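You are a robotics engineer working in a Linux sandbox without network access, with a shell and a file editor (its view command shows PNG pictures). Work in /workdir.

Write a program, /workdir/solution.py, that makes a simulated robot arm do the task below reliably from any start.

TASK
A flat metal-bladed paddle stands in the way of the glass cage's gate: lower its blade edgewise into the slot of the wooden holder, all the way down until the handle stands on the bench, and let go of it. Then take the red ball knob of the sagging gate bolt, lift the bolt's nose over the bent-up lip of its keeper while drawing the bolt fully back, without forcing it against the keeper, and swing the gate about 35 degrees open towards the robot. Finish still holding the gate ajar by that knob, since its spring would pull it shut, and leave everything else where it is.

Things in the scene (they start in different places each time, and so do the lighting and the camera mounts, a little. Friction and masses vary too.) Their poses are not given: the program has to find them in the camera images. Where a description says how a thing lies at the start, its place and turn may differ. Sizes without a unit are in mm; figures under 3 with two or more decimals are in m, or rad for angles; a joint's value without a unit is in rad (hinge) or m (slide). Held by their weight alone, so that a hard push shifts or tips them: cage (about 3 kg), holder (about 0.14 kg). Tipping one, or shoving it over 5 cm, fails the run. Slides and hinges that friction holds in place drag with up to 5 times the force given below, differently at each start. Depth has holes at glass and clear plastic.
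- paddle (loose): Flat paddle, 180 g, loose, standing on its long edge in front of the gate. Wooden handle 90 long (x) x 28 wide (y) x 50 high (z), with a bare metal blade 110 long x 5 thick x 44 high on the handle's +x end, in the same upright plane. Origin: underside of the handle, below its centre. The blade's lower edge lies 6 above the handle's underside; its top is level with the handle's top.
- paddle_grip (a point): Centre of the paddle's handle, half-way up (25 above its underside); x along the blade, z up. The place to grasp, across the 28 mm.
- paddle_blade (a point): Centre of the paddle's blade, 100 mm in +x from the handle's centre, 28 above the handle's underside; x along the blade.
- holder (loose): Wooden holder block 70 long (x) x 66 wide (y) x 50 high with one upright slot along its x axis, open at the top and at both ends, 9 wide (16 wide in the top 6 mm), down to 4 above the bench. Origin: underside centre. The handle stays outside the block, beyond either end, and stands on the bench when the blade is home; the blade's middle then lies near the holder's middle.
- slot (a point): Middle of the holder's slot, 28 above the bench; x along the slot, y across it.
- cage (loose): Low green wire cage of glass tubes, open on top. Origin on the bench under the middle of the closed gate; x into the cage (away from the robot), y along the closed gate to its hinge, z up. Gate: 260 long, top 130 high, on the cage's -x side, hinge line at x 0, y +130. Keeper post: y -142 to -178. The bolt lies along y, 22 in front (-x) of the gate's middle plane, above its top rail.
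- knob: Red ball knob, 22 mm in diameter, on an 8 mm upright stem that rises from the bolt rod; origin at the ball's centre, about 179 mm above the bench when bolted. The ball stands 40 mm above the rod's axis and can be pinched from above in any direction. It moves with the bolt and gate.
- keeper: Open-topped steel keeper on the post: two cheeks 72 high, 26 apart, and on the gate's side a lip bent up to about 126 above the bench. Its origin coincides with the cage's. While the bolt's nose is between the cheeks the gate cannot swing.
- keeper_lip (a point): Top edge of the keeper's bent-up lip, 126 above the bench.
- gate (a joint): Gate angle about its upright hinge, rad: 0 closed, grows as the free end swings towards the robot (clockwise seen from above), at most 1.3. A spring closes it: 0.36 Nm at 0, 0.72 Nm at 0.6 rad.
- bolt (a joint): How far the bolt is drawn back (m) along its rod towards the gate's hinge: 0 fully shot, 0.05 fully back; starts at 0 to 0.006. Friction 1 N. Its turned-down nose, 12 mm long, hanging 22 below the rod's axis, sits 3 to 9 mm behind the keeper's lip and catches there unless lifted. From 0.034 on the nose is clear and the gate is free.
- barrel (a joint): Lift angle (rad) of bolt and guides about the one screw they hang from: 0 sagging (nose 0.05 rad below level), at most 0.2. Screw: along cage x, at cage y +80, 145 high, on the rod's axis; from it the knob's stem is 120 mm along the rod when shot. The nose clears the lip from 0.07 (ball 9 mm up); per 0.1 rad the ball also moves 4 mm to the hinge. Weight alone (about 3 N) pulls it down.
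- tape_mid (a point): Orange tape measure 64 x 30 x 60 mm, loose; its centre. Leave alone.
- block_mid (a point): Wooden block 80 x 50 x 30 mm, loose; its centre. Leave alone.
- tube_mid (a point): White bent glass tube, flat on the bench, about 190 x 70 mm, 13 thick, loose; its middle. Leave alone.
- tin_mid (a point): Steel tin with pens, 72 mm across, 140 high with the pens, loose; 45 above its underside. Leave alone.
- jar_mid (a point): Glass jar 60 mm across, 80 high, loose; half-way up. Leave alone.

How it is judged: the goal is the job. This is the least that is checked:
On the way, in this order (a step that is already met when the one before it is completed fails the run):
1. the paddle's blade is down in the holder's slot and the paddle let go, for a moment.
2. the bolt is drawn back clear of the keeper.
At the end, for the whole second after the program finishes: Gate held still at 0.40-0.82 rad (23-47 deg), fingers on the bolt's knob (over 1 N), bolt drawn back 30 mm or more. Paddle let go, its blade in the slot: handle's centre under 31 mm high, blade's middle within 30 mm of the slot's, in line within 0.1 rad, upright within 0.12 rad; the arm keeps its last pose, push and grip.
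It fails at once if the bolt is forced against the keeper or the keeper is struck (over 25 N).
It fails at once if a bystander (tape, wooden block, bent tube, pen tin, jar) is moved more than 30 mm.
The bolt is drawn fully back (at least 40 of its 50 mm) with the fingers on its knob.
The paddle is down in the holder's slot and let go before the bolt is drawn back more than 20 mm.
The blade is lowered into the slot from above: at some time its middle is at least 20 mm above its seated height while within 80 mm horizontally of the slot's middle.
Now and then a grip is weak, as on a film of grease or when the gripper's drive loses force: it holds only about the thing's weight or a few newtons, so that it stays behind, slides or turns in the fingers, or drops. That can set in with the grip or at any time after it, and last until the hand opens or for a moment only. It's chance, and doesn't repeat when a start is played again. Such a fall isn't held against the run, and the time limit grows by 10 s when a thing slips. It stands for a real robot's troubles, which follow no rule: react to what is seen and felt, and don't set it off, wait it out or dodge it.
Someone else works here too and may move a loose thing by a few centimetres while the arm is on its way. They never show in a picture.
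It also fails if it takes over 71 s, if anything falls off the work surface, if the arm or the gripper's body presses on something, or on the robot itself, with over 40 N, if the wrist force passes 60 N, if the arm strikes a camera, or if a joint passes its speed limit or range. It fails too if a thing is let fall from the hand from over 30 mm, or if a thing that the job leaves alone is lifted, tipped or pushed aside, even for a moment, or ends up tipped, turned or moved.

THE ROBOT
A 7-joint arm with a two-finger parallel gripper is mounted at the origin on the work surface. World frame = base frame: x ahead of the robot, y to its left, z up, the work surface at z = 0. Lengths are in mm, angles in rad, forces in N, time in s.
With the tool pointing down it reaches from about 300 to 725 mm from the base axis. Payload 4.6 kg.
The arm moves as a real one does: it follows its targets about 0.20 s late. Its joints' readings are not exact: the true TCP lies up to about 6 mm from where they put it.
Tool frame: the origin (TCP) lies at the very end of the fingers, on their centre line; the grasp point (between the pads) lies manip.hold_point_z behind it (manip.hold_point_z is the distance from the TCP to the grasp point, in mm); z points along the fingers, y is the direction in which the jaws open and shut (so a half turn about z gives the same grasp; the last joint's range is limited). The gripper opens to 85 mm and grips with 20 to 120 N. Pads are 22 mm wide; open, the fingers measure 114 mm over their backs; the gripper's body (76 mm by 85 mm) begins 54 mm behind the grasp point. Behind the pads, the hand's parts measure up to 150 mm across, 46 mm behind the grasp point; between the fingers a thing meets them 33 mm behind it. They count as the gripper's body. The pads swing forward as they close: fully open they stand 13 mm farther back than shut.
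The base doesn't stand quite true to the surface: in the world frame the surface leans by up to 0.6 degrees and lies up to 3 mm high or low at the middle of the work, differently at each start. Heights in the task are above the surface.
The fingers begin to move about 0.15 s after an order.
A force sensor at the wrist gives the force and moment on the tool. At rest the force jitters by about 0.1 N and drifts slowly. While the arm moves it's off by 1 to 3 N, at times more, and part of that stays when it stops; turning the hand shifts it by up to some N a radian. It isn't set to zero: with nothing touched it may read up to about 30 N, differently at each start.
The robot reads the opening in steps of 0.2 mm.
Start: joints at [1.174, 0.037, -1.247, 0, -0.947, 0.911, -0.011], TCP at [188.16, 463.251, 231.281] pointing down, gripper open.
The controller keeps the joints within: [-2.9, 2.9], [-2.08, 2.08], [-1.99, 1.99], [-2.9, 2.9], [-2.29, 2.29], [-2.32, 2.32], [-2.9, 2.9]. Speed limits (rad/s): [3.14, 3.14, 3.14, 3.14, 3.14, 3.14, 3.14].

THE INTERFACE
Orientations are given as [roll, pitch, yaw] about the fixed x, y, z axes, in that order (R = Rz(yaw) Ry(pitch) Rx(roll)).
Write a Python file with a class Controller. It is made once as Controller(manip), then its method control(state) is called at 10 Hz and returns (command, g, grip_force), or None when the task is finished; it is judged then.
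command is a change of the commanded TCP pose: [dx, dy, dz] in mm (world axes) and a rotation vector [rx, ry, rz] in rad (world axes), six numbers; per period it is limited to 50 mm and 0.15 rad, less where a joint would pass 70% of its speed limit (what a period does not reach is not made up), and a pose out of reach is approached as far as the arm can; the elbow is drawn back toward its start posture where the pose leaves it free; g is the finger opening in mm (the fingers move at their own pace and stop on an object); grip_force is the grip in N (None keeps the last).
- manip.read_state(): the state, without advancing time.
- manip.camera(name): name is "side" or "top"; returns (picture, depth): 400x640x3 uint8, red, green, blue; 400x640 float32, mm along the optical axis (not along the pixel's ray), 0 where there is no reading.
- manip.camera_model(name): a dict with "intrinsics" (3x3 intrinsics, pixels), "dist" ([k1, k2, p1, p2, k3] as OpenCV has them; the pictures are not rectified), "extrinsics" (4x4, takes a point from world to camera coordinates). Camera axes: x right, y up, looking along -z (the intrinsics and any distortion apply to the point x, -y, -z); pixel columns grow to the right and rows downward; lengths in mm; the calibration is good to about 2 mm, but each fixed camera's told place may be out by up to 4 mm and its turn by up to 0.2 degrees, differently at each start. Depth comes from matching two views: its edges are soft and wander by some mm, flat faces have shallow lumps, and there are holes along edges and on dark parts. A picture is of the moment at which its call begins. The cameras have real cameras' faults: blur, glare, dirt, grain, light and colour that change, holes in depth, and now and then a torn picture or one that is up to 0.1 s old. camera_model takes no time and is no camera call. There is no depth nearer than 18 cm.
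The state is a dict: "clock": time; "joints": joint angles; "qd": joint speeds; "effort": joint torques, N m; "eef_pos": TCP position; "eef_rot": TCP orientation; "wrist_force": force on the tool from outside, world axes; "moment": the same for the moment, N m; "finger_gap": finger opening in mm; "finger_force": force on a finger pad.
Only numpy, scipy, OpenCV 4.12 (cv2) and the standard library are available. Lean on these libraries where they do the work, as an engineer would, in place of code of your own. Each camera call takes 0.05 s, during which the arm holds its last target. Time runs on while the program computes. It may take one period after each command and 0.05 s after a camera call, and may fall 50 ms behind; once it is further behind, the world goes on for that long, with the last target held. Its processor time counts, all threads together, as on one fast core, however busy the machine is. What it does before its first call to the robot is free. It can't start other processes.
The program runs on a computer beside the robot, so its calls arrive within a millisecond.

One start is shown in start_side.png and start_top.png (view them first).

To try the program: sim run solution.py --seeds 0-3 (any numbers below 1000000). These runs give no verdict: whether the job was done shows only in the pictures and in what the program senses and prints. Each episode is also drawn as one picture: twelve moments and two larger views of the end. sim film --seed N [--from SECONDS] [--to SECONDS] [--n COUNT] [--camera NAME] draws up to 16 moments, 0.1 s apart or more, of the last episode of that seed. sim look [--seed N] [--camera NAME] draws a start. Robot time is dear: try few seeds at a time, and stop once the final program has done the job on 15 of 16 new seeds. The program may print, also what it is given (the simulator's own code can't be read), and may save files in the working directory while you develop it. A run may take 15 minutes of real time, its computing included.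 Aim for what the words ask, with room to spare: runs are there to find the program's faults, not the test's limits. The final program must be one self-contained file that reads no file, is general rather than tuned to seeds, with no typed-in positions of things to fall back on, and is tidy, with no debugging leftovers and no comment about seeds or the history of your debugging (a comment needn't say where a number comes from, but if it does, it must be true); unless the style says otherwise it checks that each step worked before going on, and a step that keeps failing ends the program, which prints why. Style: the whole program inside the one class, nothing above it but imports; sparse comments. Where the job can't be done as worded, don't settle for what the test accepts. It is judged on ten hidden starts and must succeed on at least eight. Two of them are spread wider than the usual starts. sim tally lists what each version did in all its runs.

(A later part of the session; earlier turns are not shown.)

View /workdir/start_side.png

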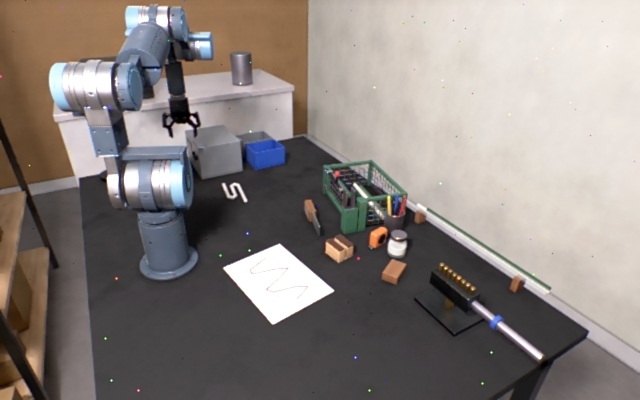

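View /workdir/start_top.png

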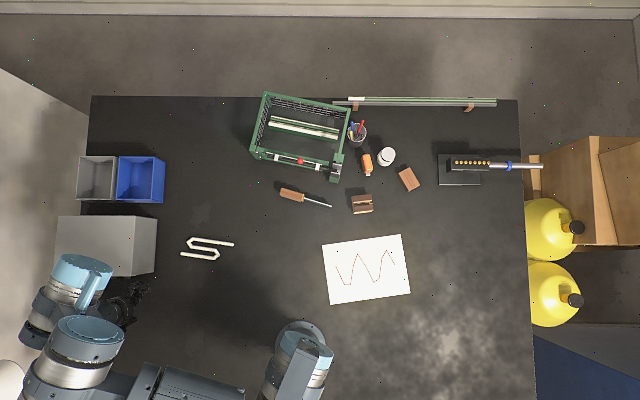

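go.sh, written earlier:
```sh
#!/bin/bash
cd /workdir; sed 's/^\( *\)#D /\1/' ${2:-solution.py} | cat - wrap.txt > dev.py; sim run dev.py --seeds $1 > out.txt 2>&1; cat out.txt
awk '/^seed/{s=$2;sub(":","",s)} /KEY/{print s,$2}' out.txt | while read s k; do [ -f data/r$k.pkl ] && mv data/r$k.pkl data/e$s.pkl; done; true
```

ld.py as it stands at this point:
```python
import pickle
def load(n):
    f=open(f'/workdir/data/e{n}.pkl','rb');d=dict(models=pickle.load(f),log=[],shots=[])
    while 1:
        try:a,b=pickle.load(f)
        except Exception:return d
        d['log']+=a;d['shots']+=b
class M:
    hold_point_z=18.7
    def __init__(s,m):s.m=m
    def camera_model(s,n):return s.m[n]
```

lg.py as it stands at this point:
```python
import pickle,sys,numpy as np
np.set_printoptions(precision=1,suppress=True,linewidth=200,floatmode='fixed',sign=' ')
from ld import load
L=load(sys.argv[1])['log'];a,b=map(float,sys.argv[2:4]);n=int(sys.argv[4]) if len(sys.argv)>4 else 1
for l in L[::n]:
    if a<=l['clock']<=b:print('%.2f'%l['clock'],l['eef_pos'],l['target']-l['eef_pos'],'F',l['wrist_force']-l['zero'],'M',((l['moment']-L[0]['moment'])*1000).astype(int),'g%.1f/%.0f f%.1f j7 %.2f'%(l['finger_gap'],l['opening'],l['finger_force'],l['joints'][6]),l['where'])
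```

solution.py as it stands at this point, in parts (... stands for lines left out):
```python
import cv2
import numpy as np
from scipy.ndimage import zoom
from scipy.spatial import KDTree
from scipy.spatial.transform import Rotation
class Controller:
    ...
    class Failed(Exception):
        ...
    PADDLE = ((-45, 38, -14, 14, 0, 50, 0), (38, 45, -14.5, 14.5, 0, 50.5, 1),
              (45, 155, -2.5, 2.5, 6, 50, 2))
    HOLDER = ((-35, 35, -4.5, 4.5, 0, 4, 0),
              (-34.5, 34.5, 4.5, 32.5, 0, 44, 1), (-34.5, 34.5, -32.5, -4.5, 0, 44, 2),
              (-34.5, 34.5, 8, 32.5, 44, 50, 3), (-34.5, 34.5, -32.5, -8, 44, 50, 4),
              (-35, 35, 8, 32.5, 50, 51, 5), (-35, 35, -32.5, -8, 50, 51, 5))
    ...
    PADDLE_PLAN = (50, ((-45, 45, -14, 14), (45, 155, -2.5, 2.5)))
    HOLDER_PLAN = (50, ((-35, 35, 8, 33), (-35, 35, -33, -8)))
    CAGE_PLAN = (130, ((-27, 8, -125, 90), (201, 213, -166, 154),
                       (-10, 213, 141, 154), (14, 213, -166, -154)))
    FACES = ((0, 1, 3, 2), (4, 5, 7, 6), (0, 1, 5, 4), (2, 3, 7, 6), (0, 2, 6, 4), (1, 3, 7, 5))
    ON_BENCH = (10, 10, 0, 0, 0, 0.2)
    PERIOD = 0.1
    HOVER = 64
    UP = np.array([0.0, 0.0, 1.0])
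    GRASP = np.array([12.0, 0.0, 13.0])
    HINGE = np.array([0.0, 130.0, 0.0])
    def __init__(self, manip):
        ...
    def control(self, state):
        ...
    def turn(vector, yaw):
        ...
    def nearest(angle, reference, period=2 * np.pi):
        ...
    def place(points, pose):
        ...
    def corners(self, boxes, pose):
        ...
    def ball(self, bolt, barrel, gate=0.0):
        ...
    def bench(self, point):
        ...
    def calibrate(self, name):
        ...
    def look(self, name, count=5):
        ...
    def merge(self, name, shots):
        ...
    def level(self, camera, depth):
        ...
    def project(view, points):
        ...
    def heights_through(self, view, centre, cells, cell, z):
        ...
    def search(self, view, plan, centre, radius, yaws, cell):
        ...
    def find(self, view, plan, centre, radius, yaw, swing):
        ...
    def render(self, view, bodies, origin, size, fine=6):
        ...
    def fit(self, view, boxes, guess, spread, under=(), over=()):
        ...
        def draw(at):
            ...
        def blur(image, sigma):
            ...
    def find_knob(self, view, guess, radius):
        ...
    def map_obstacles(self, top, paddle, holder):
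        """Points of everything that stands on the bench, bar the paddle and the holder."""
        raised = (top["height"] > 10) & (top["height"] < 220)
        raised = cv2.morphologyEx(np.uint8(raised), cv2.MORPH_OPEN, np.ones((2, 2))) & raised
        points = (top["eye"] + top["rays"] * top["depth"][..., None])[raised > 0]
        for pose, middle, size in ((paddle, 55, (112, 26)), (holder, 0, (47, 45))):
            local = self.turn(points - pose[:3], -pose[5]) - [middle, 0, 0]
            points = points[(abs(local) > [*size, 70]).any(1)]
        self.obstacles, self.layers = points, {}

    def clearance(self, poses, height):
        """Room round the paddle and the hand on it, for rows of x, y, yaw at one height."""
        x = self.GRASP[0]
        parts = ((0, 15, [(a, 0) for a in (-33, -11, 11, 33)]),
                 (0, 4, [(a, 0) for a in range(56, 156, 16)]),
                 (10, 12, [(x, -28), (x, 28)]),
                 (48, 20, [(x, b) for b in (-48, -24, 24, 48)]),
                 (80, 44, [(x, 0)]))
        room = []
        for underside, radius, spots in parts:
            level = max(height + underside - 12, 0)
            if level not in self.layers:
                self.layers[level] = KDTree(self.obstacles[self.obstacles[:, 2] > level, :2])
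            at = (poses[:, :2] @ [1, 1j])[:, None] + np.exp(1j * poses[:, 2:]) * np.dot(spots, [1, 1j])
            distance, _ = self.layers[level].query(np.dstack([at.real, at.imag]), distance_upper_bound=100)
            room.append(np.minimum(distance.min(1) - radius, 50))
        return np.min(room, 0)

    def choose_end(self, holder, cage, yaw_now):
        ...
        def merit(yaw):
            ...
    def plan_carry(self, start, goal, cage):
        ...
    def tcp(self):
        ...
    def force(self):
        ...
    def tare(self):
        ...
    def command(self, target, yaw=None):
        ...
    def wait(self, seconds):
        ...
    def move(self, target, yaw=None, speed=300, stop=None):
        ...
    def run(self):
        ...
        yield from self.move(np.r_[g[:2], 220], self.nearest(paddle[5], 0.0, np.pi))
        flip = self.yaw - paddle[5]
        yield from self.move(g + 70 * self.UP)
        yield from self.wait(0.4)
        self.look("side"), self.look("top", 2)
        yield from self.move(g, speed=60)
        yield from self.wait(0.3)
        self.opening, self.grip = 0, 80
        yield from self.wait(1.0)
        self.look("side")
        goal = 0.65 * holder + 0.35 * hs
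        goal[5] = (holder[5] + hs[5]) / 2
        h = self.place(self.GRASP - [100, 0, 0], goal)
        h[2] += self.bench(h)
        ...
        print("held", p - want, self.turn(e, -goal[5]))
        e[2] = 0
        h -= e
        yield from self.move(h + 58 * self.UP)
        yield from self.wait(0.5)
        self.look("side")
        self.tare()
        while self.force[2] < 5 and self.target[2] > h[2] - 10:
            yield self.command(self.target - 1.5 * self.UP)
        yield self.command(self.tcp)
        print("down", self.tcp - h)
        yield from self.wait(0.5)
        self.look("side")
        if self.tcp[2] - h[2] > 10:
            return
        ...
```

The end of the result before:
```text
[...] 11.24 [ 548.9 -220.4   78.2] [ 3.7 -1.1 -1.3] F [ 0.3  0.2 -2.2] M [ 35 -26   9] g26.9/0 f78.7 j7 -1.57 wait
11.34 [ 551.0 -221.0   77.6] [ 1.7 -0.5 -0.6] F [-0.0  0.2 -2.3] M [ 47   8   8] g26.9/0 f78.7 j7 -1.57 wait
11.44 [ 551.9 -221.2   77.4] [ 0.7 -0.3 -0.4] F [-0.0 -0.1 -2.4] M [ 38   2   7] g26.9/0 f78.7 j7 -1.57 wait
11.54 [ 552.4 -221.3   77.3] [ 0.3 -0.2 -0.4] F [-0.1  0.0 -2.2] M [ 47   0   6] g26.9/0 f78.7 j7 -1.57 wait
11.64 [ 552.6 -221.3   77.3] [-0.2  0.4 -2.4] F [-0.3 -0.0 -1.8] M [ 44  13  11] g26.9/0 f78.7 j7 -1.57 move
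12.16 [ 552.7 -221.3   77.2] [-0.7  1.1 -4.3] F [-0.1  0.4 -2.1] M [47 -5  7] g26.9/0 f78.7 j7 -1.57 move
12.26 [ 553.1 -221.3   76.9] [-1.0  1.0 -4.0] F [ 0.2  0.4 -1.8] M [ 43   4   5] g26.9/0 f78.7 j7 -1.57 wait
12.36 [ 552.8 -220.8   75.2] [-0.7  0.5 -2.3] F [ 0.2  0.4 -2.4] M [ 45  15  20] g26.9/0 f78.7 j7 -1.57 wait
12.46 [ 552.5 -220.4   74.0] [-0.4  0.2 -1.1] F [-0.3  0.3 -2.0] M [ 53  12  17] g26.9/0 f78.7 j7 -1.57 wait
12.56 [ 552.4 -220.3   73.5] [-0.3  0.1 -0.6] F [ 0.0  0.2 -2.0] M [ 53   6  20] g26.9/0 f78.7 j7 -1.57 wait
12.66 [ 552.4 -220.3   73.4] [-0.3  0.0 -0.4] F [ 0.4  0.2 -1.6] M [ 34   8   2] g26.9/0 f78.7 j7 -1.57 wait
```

```bash
cd /workdir; python3 - <<'E'
s=open('solution.py').read()
a=s.index("        points = (top[\"eye\"] + top[\"rays\"]");b=s.index("    def clearance")
s=s[:a]+'''        for boxes, pose in ((self.PADDLE, paddle), (self.HOLDER, holder)):
            outline = cv2.convexHull(np.int32(self.project(top, self.corners(boxes, pose)).round()))
            cv2.fillConvexPoly(raised, outline, 0)
            cv2.polylines(raised, [outline], True, 0, 6)
        self.obstacles = (top["eye"] + top["rays"] * top["depth"][..., None])[raised > 0]
        self.layers = {}

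'''+s[b:]
s=s.replace("self.target - 1.5 * self.UP","self.target - (0.6 if not 8 < self.target[2] - h[2] < 33 else 2) * self.UP").replace("self.force[2] < 5","self.force[2] < 3").replace("self.opening, self.grip = 0, 80","self.opening, self.grip = 0, 40").replace("s += 1.2","s += 1.5 if s < 42 else 0.6")
open('solution.py','w').write(s)
w=open('wrap.txt').read()
w=w.replace("r = m.camera(n); outer.shots[-1]['shots'].append(r); return r","r = m.camera(n); outer.shots[-1]['shots'].append((r[0][50:350,130:510].copy(), (r[1][50:350,130:510]*4).astype('uint16'))); return r")
w=w.replace("pickle.dump((s.log, s.shots), s.file)","pickle.dump((s.log, s.shots if s.file.tell() < 55e6 else []), s.file)")
open('wrap.txt','w').write(w)
l=open('ld.py').read().replace("d['log']+=a;","""for x in b:x['shots']=[(np.pad(p,((50,50),(130,130),(0,0))),np.pad(z,((50,50),(130,130))).astype('f4')/4) for p,z in x['shots']]
        d['log']+=a;""").replace("import pickle","import pickle,numpy as np");open('ld.py','w').write(l)
E
./go.sh 0; python3 lg.py 0 12.5 60 2
cat > sh.py <<'E'
import sys,cv2,numpy as np
from ld import *
from solution import Controller as C
T=[]
for n in sys.argv[1:]:
  d=load(n);c=C(M(d['models']))
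  for s in d['shots'][2:]:
    p=s['state']['eef_pos'].copy();p[1]-=40;u,v=c.project(c.cameras[s['name']],p)[0].astype(int)
    im=np.mean([x[0] for x in s['shots']],0)[max(v-50,0):v+65,max(u-70,0):u+80,::-1];im=(im*255/max(np.percentile(im,99),1)).clip(0,255).astype('uint8')
    im=cv2.resize(im,(480,368),interpolation=cv2.INTER_CUBIC);cv2.putText(im,'%s %.1f'%(n,s['state']['clock']),(5,20),0,.7,(0,255,255),2);T.append(im)
while len(T)%4:T.append(T[0]*0)
cv2.imwrite('a.png',cv2.vconcat([cv2.hconcat(T[i:i+4]) for i in range(0,len(T),4)]))
E
python3 sh.py 0
```

View /workdir/a.png

```text
seed 0: ran (41.37 s, 0.72 s of it while the program computed)
  peaks (forces smoothed over 0.04 s; joint_speed as a share of its limit): {'wrist_N': 16.06, 'joint_speed': 0.36}
  printed:
    KEY 746413
    [614.19 163.3    0.     0.     0.    -0.31]
    [515.405 220.36    0.      0.      0.     -1.735]
    [509.786 216.589   0.      0.      0.     -1.757]
    [ 520.244 -302.459    0.       0.       0.      -1.96 ]
    [ 517.372 -303.548    0.       0.       0.      -1.957]
    [582.437 133.467 179.102]
    [580.507 133.268 179.102]
    64 [array([391.602, 260.018,  -1.735]), array([ 454.135, -171.418,   -1.959]), array([ 557.048, -210.263,   -1.959])] -1.959695503472792
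    held [ 4.143  0.004 -0.285  0.    -0.016 -0.019] [-1.699  1.82  69.34 ]
    down [0.109 0.083 0.966]
    drawn 53.40000000000003
seed 0 drawn, picture: /workdir/pics/film_15_0.png
1 run
12.62 [ 550.6 -221.9   73.4] [-0.4 -0.4 -0.5] F [ 0.1  0.1 -1.9] M [ 52   4  19] g27.5/0 f39.5 j7 -1.58 wait
12.82 [ 550.4 -222.1   73.2] [-0.2 -0.2 -0.9] F [ 0.0  0.0  0.0] M [51 -2  5] g27.5/0 f39.5 j7 -1.58 
13.27 [ 550.3 -222.2   73.1] [-0.1 -0.1 -1.9] F [-0.1  0.1  0.2] M [ 40   1   4] g27.5/0 f39.5 j7 -1.58 
13.47 [ 550.4 -222.2   72.4] [-0.2 -0.1 -2.4] F [-0.2  0.2  0.3] M [ 47  11   6] g27.5/0 f39.5 j7 -1.58 
13.67 [ 550.1 -222.1   70.9] [ 0.1 -0.2 -2.1] F [ 0.1 -0.0  0.1] M [ 33   4  11] g27.5/0 f39.5 j7 -1.58 
13.87 [ 549.9 -222.0   69.5] [ 0.2 -0.2 -2.0] F [-0.3 -0.0  0.4] M [ 53   2   6] g27.5/0 f39.5 j7 -1.58 
14.07 [ 550.2 -222.1   68.3] [ 0.0 -0.2 -2.0] F [-0.1  0.2  0.4] M [ 51   7   7] g27.5/0 f39.5 j7 -1.58 
14.27 [ 550.2 -222.1   67.1] [-0.0 -0.2 -2.0] F [-0.4 -0.3  0.4] M [ 48  10   2] g27.5/0 f39.5 j7 -1.58 
14.47 [ 550.3 -222.1   65.9] [-0.1 -0.2 -2.0] F [-0.0 -0.2  0.4] M [ 40   9  10] g27.5/0 f39.5 j7 -1.58 
14.67 [ 550.3 -222.1   64.7] [-0.1 -0.2 -2.0] F [-0.1 -0.2  0.4] M [35 -2 16] g27.5/0 f39.5 j7 -1.58 
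14.87 [ 550.3 -222.1   63.5] [-0.1 -0.2 -2.0] F [-0.3 -0.0  0.0] M [ 47   8  14] g27.5/0 f39.5 j7 -1.58 
15.07 [ 550.3 -222.1   62.3] [-0.1 -0.2 -2.0] F [-0.2  0.1  0.3] M [ 41   6   4] g27.5/0 f39.5 j7 -1.58 
15.27 [ 550.3 -222.1   61.1] [-0.1 -0.2 -2.0] F [-0.0 -0.1  0.3] M [ 50  24   8] g27.5/0 f39.5 j7 -1.58 
15.47 [ 550.3 -222.1   59.9] [-0.1 -0.2 -2.0] F [-0.1 -0.2  0.2] M [ 45   8   9] g27.5/0 f39.5 j7 -1.58 
15.67 [ 550.3 -222.1   58.7] [-0.1 -0.2 -2.0] F [ 0.1 -0.1  0.1] M [ 47  11   9] g27.5/0 f39.5 j7 -1.58 
15.87 [ 550.3 -222.1   57.5] [-0.1 -0.2 -2.0] F [-0.1  0.2  0.2] M [39  5 -3] g27.5/0 f39.5 j7 -1.58 
16.07 [ 550.3 -222.1   56.3] [-0.1 -0.2 -2.0] F [ 0.1 -0.2  0.1] M [41 -5 12] g27.5/0 f39.5 j7 -1.58 
16.27 [ 550.3 -222.1   55.1] [-0.1 -0.2 -2.0] F [-0.1 -0.4  0.4] M [46 -2  9] g27.5/0 f39.5 j7 -1.58 
16.47 [ 550.3 -222.1   53.9] [-0.1 -0.2 -2.0] F [-0.4 -0.1  0.3] M [ 50   9  12] g27.5/0 f39.5 j7 -1.58 
16.67 [ 550.2 -222.1   52.8] [-0.1 -0.2 -2.0] F [-0.7  0.3  0.5] M [ 81 117 -57] g27.5/0 f39.5 j7 -1.58 
16.87 [ 550.2 -222.1   51.5] [-0.0 -0.2 -1.9] F [-0.5  0.2  0.3] M [ 85 122 -59] g27.5/0 f39.5 j7 -1.58 
17.07 [ 550.3 -222.1   50.3] [-0.1 -0.2 -2.0] F [-0.5 -0.2  0.3] M [ 66 106 -44] g27.5/0 f39.5 j7 -1.58 
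17.27 [ 550.3 -222.1   49.1] [-0.1 -0.2 -3.4] F [-0.6  0.2  0.4] M [ 69 111 -59] g27.5/0 f39.5 j7 -1.58 
17.47 [ 550.3 -222.1   47.3] [-0.1 -0.2 -5.5] F [-0.5 -0.2  0.3] M [ 71 128 -56] g27.5/0 f39.5 j7 -1.58 
17.67 [ 550.3 -222.1   43.6] [-0.1 -0.2 -5.9] F [-0.9  0.2  0.3] M [ 72 114 -49] g27.5/0 f39.5 j7 -1.58 
17.87 [ 550.2 -222.1   39.7] [-0.1 -0.2 -6.0] F [-0.5  0.4  0.4] M [ 86 131 -69] g27.5/0 f39.5 j7 -1.58 
18.07 [ 550.3 -222.1   35.7] [-0.1 -0.2 -6.0] F [-0.8  0.7  0.7] M [ 86 141 -74] g27.5/0 f39.5 j7 -1.58 
18.27 [ 550.3 -222.1   31.7] [-0.1 -0.2 -6.0] F [-0.9  0.2  0.2] M [ 84 161 -82] g27.5/0 f39.5 j7 -1.58 
18.47 [ 550.2 -222.1   27.7] [-0.1 -0.2 -6.0] F [-0.9  0.2  0.1] M [102 195 -77] g27.5/0 f39.5 j7 -1.58 
18.67 [ 550.3 -222.1   23.8] [-0.1 -0.2 -3.2] F [-1.1  0.2  0.1] M [102 191 -69] g27.5/0 f39.5 j7 -1.58 
18.87 [ 550.3 -222.1   21.5] [-0.1 -0.2 -2.1] F [-0.9  0.5  0.4] M [102 189 -66] g27.5/0 f39.5 j7 -1.58 
19.07 [ 550.3 -222.1   20.2] [-0.1 -0.2 -2.0] F [-1.1  0.2  0.3] M [ 96 193 -67] g27.5/0 f39.5 j7 -1.58 
19.27 [ 550.3 -222.1   18.9] [-0.1 -0.2 -2.0] F [-1.1  0.4  0.4] M [105 187 -79] g27.5/0 f39.5 j7 -1.58 
19.47 [ 550.3 -222.1   17.7] [-0.1 -0.2 -2.0] F [-1.3  0.3  0.4] M [ 99 196 -69] g27.5/0 f39.5 j7 -1.58 
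19.67 [ 550.3 -222.1   16.5] [-0.1 -0.2 -2.0] F [-1.2  0.7  0.3] M [109 212 -74] g27.5/0 f39.5 j7 -1.58 
19.87 [ 550.3 -222.2   15.9] [ 0.0  0.0  0.1] F [-4.2 -0.1 11.6] M [372 899 -33] g27.5/0 f40.9 j7 -1.58 wait
20.07 [ 550.3 -222.2   15.9] [ 0.0  0.1  0.1] F [-4.1  0.0 11.4] M [380 888 -28] g27.5/0 f40.9 j7 -1.58 wait
20.27 [ 550.3 -222.2   15.9] [ 0.0  0.0  0.1] F [-4.2  0.3 11.5] M [381 887 -27] g27.5/0 f40.9 j7 -1.58 wait
20.72 [ 550.3 -222.2   15.9] [ 0.0  0.0  0.1] F [-4.3  0.1 11.6] M [373 889 -33] g27.5/55 f40.9 j7 -1.58 wait
20.92 [ 550.4 -222.2   15.9] [-0.1  0.0  0.1] F [-0.3  0.1  2.5] M [ 20  10   3] g48.2/55 f0.0 j7 -1.58 wait
21.12 [ 550.3 -222.2   15.9] [-0.0  0.0  0.1] F [-0.2  0.2  2.2] M [ 32  13  15] g54.9/55 f0.0 j7 -1.58 wait
21.32 [ 550.4 -222.2   16.1] [-0.1  0.1  6.7] F [-0.1  0.2  1.9] M [ 20  11  11] g54.9/55 f0.0 j7 -1.58 move
21.52 [ 550.2 -222.1   19.5] [ 0.0 -0.1 52.5] F [-0.5 -0.2  1.3] M [ 30  11   8] g54.9/55 f0.0 j7 -1.58 move
21.72 [ 550.6 -222.2   52.2] [-0.4 -0.1 95.2] F [-0.2  0.0  1.6] M [ 29  16   7] g54.9/55 f0.0 j7 -1.58 move
21.92 [ 551.8 -222.6  116.2] [-1.6  0.4 97.6] F [ 0.0  0.7  3.8] M [ 27  13   7] g54.9/55 f0.0 j7 -1.58 move
22.12 [ 552.1 -222.8  185.7] [-2.0  0.5 54.3] F [ 0.6 -0.7  2.9] M [ 20   3   5] g54.9/55 f0.0 j7 -1.58 move
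22.67 [ 550.2 -221.8  239.6] [  2.1  23.4   0.4] F [-0.3 -0.6  2.3] M [-8 13  5] g54.9/55 f0.0 j7 -1.58 move
22.87 [ 551.5 -208.3  240.2] [ 6.6 74.9 -0.2] F [ 0.9 -0.1  2.0] M [-47  14   8] g54.9/55 f0.0 j7 -1.56 move
23.07 [ 556.6 -159.8  240.4] [  9.4 115.4  -0.4] F [-1.6 -0.8  4.1] M [-34  14   8] g54.9/55 f0.0 j7 -1.49 move
23.27 [564.5 -82.0 240.5] [  9.4 126.4  -0.5] F [-1.0 -0.9  2.9] M [  1  13   6] g54.9/55 f0.0 j7 -1.37 move
23.47 [ 571.9    5.7  240.0] [  7.8 103.9  -0.0] F [-0.5 -1.4  1.9] M [ 41   3  11] g54.9/55 f0.0 j7 -1.23 move
23.67 [ 577.8   80.1  240.0] [ 4.0 53.3 -0.0] F [-2.6  1.4  1.6] M [ 91 -12   0] g54.9/55 f0.0 j7 -1.12 move
23.87 [ 580.4  121.9  239.9] [  1.4  11.5   0.1] F [-0.4  1.0  2.3] M [ 92   7   8] g54.9/55 f0.0 j7 -1.06 wait
24.07 [ 581.4  131.6  240.2] [ 0.3  1.8 -0.2] F [-0.5  0.3  2.0] M [31 -4 12] g54.9/55 f0.0 j7 -1.05 wait
24.62 [ 581.8  133.5  240.3] [-0.1 -0.1 -5.0] F [-0.2  0.1  2.2] M [ 25   8   8] g54.9/55 f0.0 j7 -1.04 move
24.82 [ 581.9  133.6  237.6] [ -0.1  -0.2 -15.5] F [-0.6 -0.1  2.1] M [ 37   3  12] g54.9/55 f0.0 j7 -1.04 move
25.02 [ 582.0  133.6  227.7] [ -0.2  -0.2 -23.4] F [-0.5 -0.3  2.4] M [ 30   0   6] g54.9/55 f0.0 j7 -1.04 move
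25.22 [ 581.8  133.6  211.9] [ -0.1  -0.2 -25.5] F [ 0.3 -0.7  3.0] M [ 37  14  13] g54.9/55 f0.0 j7 -1.04 move
25.42 [ 581.9  133.6  194.2] [ -0.1  -0.2 -20.9] F [-0.4  0.6  2.1] M [ 31   0   3] g54.9/55 f0.0 j7 -1.04 move
25.62 [ 581.8  133.6  179.3] [ -0.1  -0.2 -10.8] F [ 0.0 -0.3  1.9] M [ 34  12   8] g54.9/55 f0.0 j7 -1.04 move
25.82 [ 581.9  133.6  171.3] [-0.1 -0.2 -2.7] F [-0.6 -0.1  2.1] M [ 21   2   9] g54.9/55 f0.0 j7 -1.04 wait
26.02 [ 581.9  133.6  169.4] [-0.2 -0.2 -0.9] F [-0.3 -0.0  2.4] M [34  6 -7] g54.9/55 f0.0 j7 -1.04 wait
26.22 [ 582.0  133.6  169.1] [-0.2 -0.2 -0.6] F [ 0.0  0.0  0.0] M [34 12 -1] g54.9/45 f0.0 j7 -1.04 
26.42 [ 582.1  133.6  169.1] [-0.3 -0.2 -0.6] F [ 0.3 -0.2 -0.1] M [ 33   6   6] g49.1/42 f0.0 j7 -1.04 
26.62 [ 582.0  133.6  168.9] [-0.3 -0.2 -0.4] F [ 0.1 -0.1 -0.0] M [ 23  12  10] g42.1/39 f0.0 j7 -1.04 
26.82 [ 582.1  133.6  168.8] [-0.3 -0.2 -0.3] F [ 0.2 -0.2  0.1] M [ 30   8   0] g39.1/36 f0.0 j7 -1.04 
27.02 [ 581.9  133.6  168.7] [-0.1 -0.2 -0.2] F [ 0.3 -0.3  0.3] M [ 30   8   3] g36.0/33 f0.0 j7 -1.04 
27.22 [ 581.8  133.6  168.7] [-0.0 -0.2 -0.1] F [ 0.1 -0.1 -0.0] M [23 -4  7] g33.1/30 f0.0 j7 -1.04 
27.42 [ 581.7  133.5  168.6] [ 0.0 -0.1 -0.1] F [ 0.2 -0.1  0.2] M [ 27   0   8] g30.0/27 f0.0 j7 -1.04 
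27.62 [ 581.5  133.5  168.6] [ 0.0 -0.0 -0.0] F [-3.0  1.0  2.2] M [ 201  608    4] g27.1/24 f1.6 j7 -1.04 
27.82 [ 581.0  133.6  168.5] [-0.7  0.3  0.1] F [-8.9  1.8  7.9] M [  369  1786     1] g24.1/21 f4.6 j7 -1.04 
28.02 [ 579.7  133.9  168.6] [-1.2  0.5 -0.1] F [-9.3  3.1  7.4] M [ 591 1831  -17] g21.2/18 f6.3 j7 -1.04 
28.22 [ 579.0  134.3  168.8] [-1.3  0.4 -0.3] F [-4.5 -0.9  5.7] M [-139  932  -26] g20.2/15 f19.3 j7 -1.04 
28.42 [ 578.5  134.5  168.9] [-0.9  0.2 -0.3] F [-0.5 -2.2  4.3] M [-364  178  -31] g20.2/12 f19.4 j7 -1.04 
28.62 [ 578.2  134.6  168.9] [-0.4  0.0 -0.4] F [ 1.8 -2.7  3.5] M [-448 -186  -46] g20.2/9 f19.4 j7 -1.04 
28.82 [ 578.1  134.7  168.9] [ 0.0 -0.1 -0.4] F [ 2.0 -2.8  3.8] M [-442 -193  -42] g20.2/6 f19.4 j7 -1.04 
29.02 [ 578.1  134.7  168.9] [ 0.2 -0.2 -0.3] F [ 2.1 -2.6  5.3] M [-440 -198  -44] g20.2/0 f19.5 j7 -1.04 wait
29.22 [ 578.3  134.7  168.9] [ 0.0 -0.2 -0.4] F [ 0.9 -4.7  8.9] M [-792   87  -56] g18.4/0 f58.3 j7 -1.04 wait
29.42 [ 578.3  134.7  168.9] [ 0.0 -0.2 -0.4] F [ 0.8 -4.7  9.3] M [-808   79  -58] g18.4/0 f58.3 j7 -1.04 wait
29.62 [ 578.3  134.7  168.9] [ 0.1  0.2  0.8] F [ 0.3 -4.5  8.9] M [-789  119  -44] g18.4/0 f58.3 j7 -1.04 move
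29.82 [ 578.3  134.7  169.2] [ 0.5  1.3  3.8] F [ 1.8 -2.6  1.1] M [-481 -147  -78] g18.4/0 f58.5 j7 -1.04 move
30.02 [ 578.2  135.4  171.2] [ 1.1  2.1  6.0] F [ 1.4 -3.6 -4.0] M [-616 -106  -83] g18.4/0 f58.7 j7 -1.04 move
30.22 [ 578.6  136.6  175.3] [ 1.0  2.1  5.8] F [ 1.1 -4.5 -3.9] M [-771    0  -68] g18.4/0 f58.7 j7 -1.04 move
30.42 [ 579.4  138.1  179.5] [ 0.6  1.4  3.9] F [ 1.2 -4.3 -4.5] M [-822   81  -50] g18.4/0 f58.7 j7 -1.04 move
30.62 [ 579.8  139.2  182.4] [ 0.1  0.5  1.2] F [ 0.7 -3.9 -4.6] M [-811   96  -49] g18.4/0 f58.7 j7 -1.03 wait
30.82 [ 580.0  139.6  183.6] [-0.0  0.0  0.1] F [ 0.8 -4.4 -4.6] M [-907   99  -46] g18.4/0 f58.7 j7 -1.03 wait
31.02 [ 580.0  139.8  183.8] [ 0.4  1.3 -0.3] F [ 0.8 -4.2 -4.7] M [-912  104  -53] g18.4/0 f58.7 j7 -1.03 
31.22 [ 580.2  140.5  183.8] [ 1.1  3.5 -0.5] F [ 0.8 -4.3 -4.5] M [-910  127  -44] g18.4/0 f58.7 j7 -1.03 
31.42 [ 581.1  142.9  183.7] [ 1.2  3.8 -0.6] F [ 0.6 -4.5 -4.3] M [-898  153  -46] g18.4/0 f58.7 j7 -1.03 
31.62 [ 581.9  145.8  183.4] [ 1.2  3.9 -0.6] F [ 0.3 -4.4 -3.8] M [-901  168  -46] g18.4/0 f58.7 j7 -1.02 
31.82 [ 582.8  148.6  183.2] [ 1.2  3.9 -0.6] F [ 0.8 -4.1 -3.7] M [-893  159  -54] g18.4/0 f58.7 j7 -1.02 
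32.02 [ 583.8  151.4  182.9] [ 1.2  3.9 -0.6] F [ 0.3 -4.1 -3.8] M [-892  171  -45] g18.4/0 f58.8 j7 -1.02 
32.22 [ 584.6  154.3  182.7] [ 1.3  3.9 -0.6] F [ 0.3 -4.2 -4.1] M [-901  185  -50] g18.4/0 f58.7 j7 -1.01 
32.42 [ 585.6  157.1  182.5] [ 1.2  3.9 -0.6] F [-0.1 -4.1 -4.0] M [-871  199  -61] g18.4/0 f58.7 j7 -1.01 
32.62 [ 586.5  160.0  182.2] [ 1.2  3.9 -0.6] F [ 0.1 -4.4 -4.1] M [-868  230  -45] g18.4/0 f58.7 j7 -1.00 
32.82 [ 587.4  162.8  182.0] [ 1.3  3.9 -0.6] F [-0.1 -4.2 -4.0] M [-861  258  -43] g18.4/0 f58.7 j7 -1.00 
33.02 [ 588.3  165.7  181.7] [ 1.3  3.9 -0.6] F [-0.5 -4.1 -4.4] M [-850  270  -47] g18.4/0 f58.7 j7 -1.00 
33.22 [ 589.2  168.5  181.5] [ 1.3  3.9 -0.6] F [ 0.1 -3.7 -4.2] M [-849  308  -40] g18.4/0 f58.7 j7 -0.99 
33.42 [ 590.1  171.4  181.3] [ 1.3  3.9 -0.6] F [-0.5 -4.1 -4.4] M [-837  341  -44] g18.4/0 f58.7 j7 -0.99 
33.62 [ 591.0  174.2  181.0] [ 1.0  3.0 -0.5] F [-0.5 -3.7 -4.8] M [-826  365  -46] g18.4/0 f58.7 j7 -0.98 
33.82 [ 591.8  176.6  180.8] [ 0.6  1.8 -0.4] F [-0.3 -3.9 -4.4] M [-812  391  -49] g18.4/0 f58.7 j7 -0.98 
34.02 [ 592.3  178.0  180.7] [ 0.5  1.5 -0.4] F [-1.3 -3.8 -4.4] M [-814  432  -37] g18.4/0 f58.7 j7 -0.98 
34.22 [ 592.6  179.2  180.6] [ 0.5  1.5 -0.4] F [-1.4 -3.7 -4.8] M [-809  450  -40] g18.4/0 f58.7 j7 -0.98 
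34.42 [ 593.0  180.4  180.5] [ 0.5  1.5 -0.4] F [-1.5 -3.9 -4.7] M [-781  468  -40] g18.4/0 f58.7 j7 -0.97 
34.62 [ 593.4  181.5  180.4] [ 0.5  1.4 -0.4] F [-1.5 -3.6 -4.7] M [-776  501  -31] g18.4/0 f58.7 j7 -0.97 
34.82 [ 593.7  182.6  180.3] [ 0.5  1.4 -0.4] F [-1.6 -3.5 -4.7] M [-767  527  -41] g18.4/0 f58.7 j7 -0.97 
35.02 [ 594.1  183.8  180.2] [ 0.5  1.5 -0.4] F [-1.6 -3.7 -5.2] M [-760  532  -31] g18.4/0 f58.7 j7 -0.97 
35.22 [ 594.5  184.9  180.1] [ 0.5  1.5 -0.4] F [-1.9 -3.6 -5.1] M [-762  556  -39] g18.4/0 f58.7 j7 -0.97 
35.42 [ 594.7  185.9  180.0] [ 0.6  1.6 -0.4] F [-2.4 -7.8 -3.6] M [-1553   641   -56] g18.4/0 f58.8 j7 -0.97 
35.62 [ 594.8  186.1  180.0] [-0.3 -1.0 -0.0] F [ -4.5 -11.2  -0.9] M [-2178  1048   -47] g18.4/0 f59.1 j7 -0.97 wait
35.82 [ 594.8  186.1  180.4] [-0.4 -1.0 -0.4] F [-1.7 -4.3 -6.1] M [-901  544  -42] g18.4/0 f58.7 j7 -0.97 wait
36.02 [ 594.8  186.0  180.4] [-0.4 -0.9 -0.4] F [-1.3 -1.7 -6.5] M [-367  485  -52] g18.4/0 f58.7 j7 -0.97 wait
36.22 [ 594.8  185.9  180.3] [-2.5  0.4 -0.3] F [ 0.3  1.0 -8.1] M [ 93 162 -48] g18.3/0 f58.8 j7 -0.97 
36.42 [ 594.2  185.9  180.3] [-6.3  3.0 -0.3] F [  4.5   2.0 -10.8] M [ 217 -625   90] g18.3/0 f58.8 j7 -0.96 
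36.62 [ 590.4  187.7  180.3] [-6.7  3.9 -0.3] F [  5.0   1.5 -10.3] M [  99 -683   31] g18.3/0 f58.8 j7 -0.92 
36.82 [ 586.2  190.3  180.4] [-6.6  4.2 -0.3] F [  5.6  -0.0 -10.2] M [ -36 -699   18] g18.3/0 f58.9 j7 -0.87 
37.02 [ 582.1  193.1  180.4] [-6.4  4.5 -0.4] F [ 6.2 -0.5 -9.7] M [-175 -698   -5] g18.3/0 f58.9 j7 -0.82 
37.22 [ 578.1  196.1  180.4] [-6.2  4.8 -0.4] F [ 5.8 -1.6 -9.2] M [-291 -698    4] g18.3/0 f58.9 j7 -0.77 
37.42 [ 574.2  199.2  180.4] [-6.0  5.0 -0.4] F [ 6.0 -1.4 -9.2] M [-395 -702   -1] g18.3/0 f59.0 j7 -0.72 
37.62 [ 570.5  202.5  180.5] [-5.8  5.3 -0.5] F [ 5.8 -2.4 -9.3] M [-490 -705  -18] g18.3/0 f59.0 j7 -0.67 
37.82 [ 566.9  206.0  180.5] [-5.6  5.5 -0.5] F [ 5.8 -2.5 -8.7] M [-572 -712  -13] g18.3/0 f59.0 j7 -0.62 
38.02 [ 563.5  209.6  180.5] [-5.4  5.8 -0.5] F [ 5.8 -2.9 -8.3] M [-648 -716  -23] g18.3/0 f59.0 j7 -0.57 
38.22 [ 560.2  213.4  180.5] [-5.2  6.0 -0.5] F [ 6.2 -4.0 -7.8] M [-748 -724  -29] g18.3/0 f59.1 j7 -0.52 
38.42 [ 557.1  217.2  180.5] [-4.9  6.2 -0.5] F [ 6.2 -4.4 -7.8] M [-825 -720  -22] g18.3/0 f59.1 j7 -0.47 
38.62 [ 554.2  221.2  180.5] [-4.7  6.5 -0.5] F [ 6.1 -4.4 -8.3] M [-898 -727  -29] g18.3/0 f59.1 j7 -0.42 
38.82 [ 551.4  225.3  180.5] [-4.4  6.7 -0.5] F [ 6.6 -4.3 -8.4] M [-952 -747  -32] g18.3/0 f59.1 j7 -0.37 
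39.02 [ 548.8  229.5  180.5] [-4.2  6.9 -0.5] F [ 6.9 -5.2 -8.4] M [-1023  -752   -21] g18.3/0 f59.1 j7 -0.32 
39.22 [ 546.4  233.7  180.5] [-1.8  2.7 -0.5] F [ 6.2 -4.9 -8.6] M [-1020  -758   -44] g18.3/0 f59.1 j7 -0.27 wait
39.42 [ 545.5  235.5  180.5] [-0.9  0.9 -0.4] F [ 6.9 -5.4 -8.6] M [-1034  -778   -48] g18.3/0 f59.1 j7 -0.25 wait
39.62 [ 545.4  235.8  180.4] [-0.7  0.6 -0.4] F [ 7.4 -5.3 -8.3] M [-1008  -777   -24] g18.3/0 f59.0 j7 -0.25 wait
```

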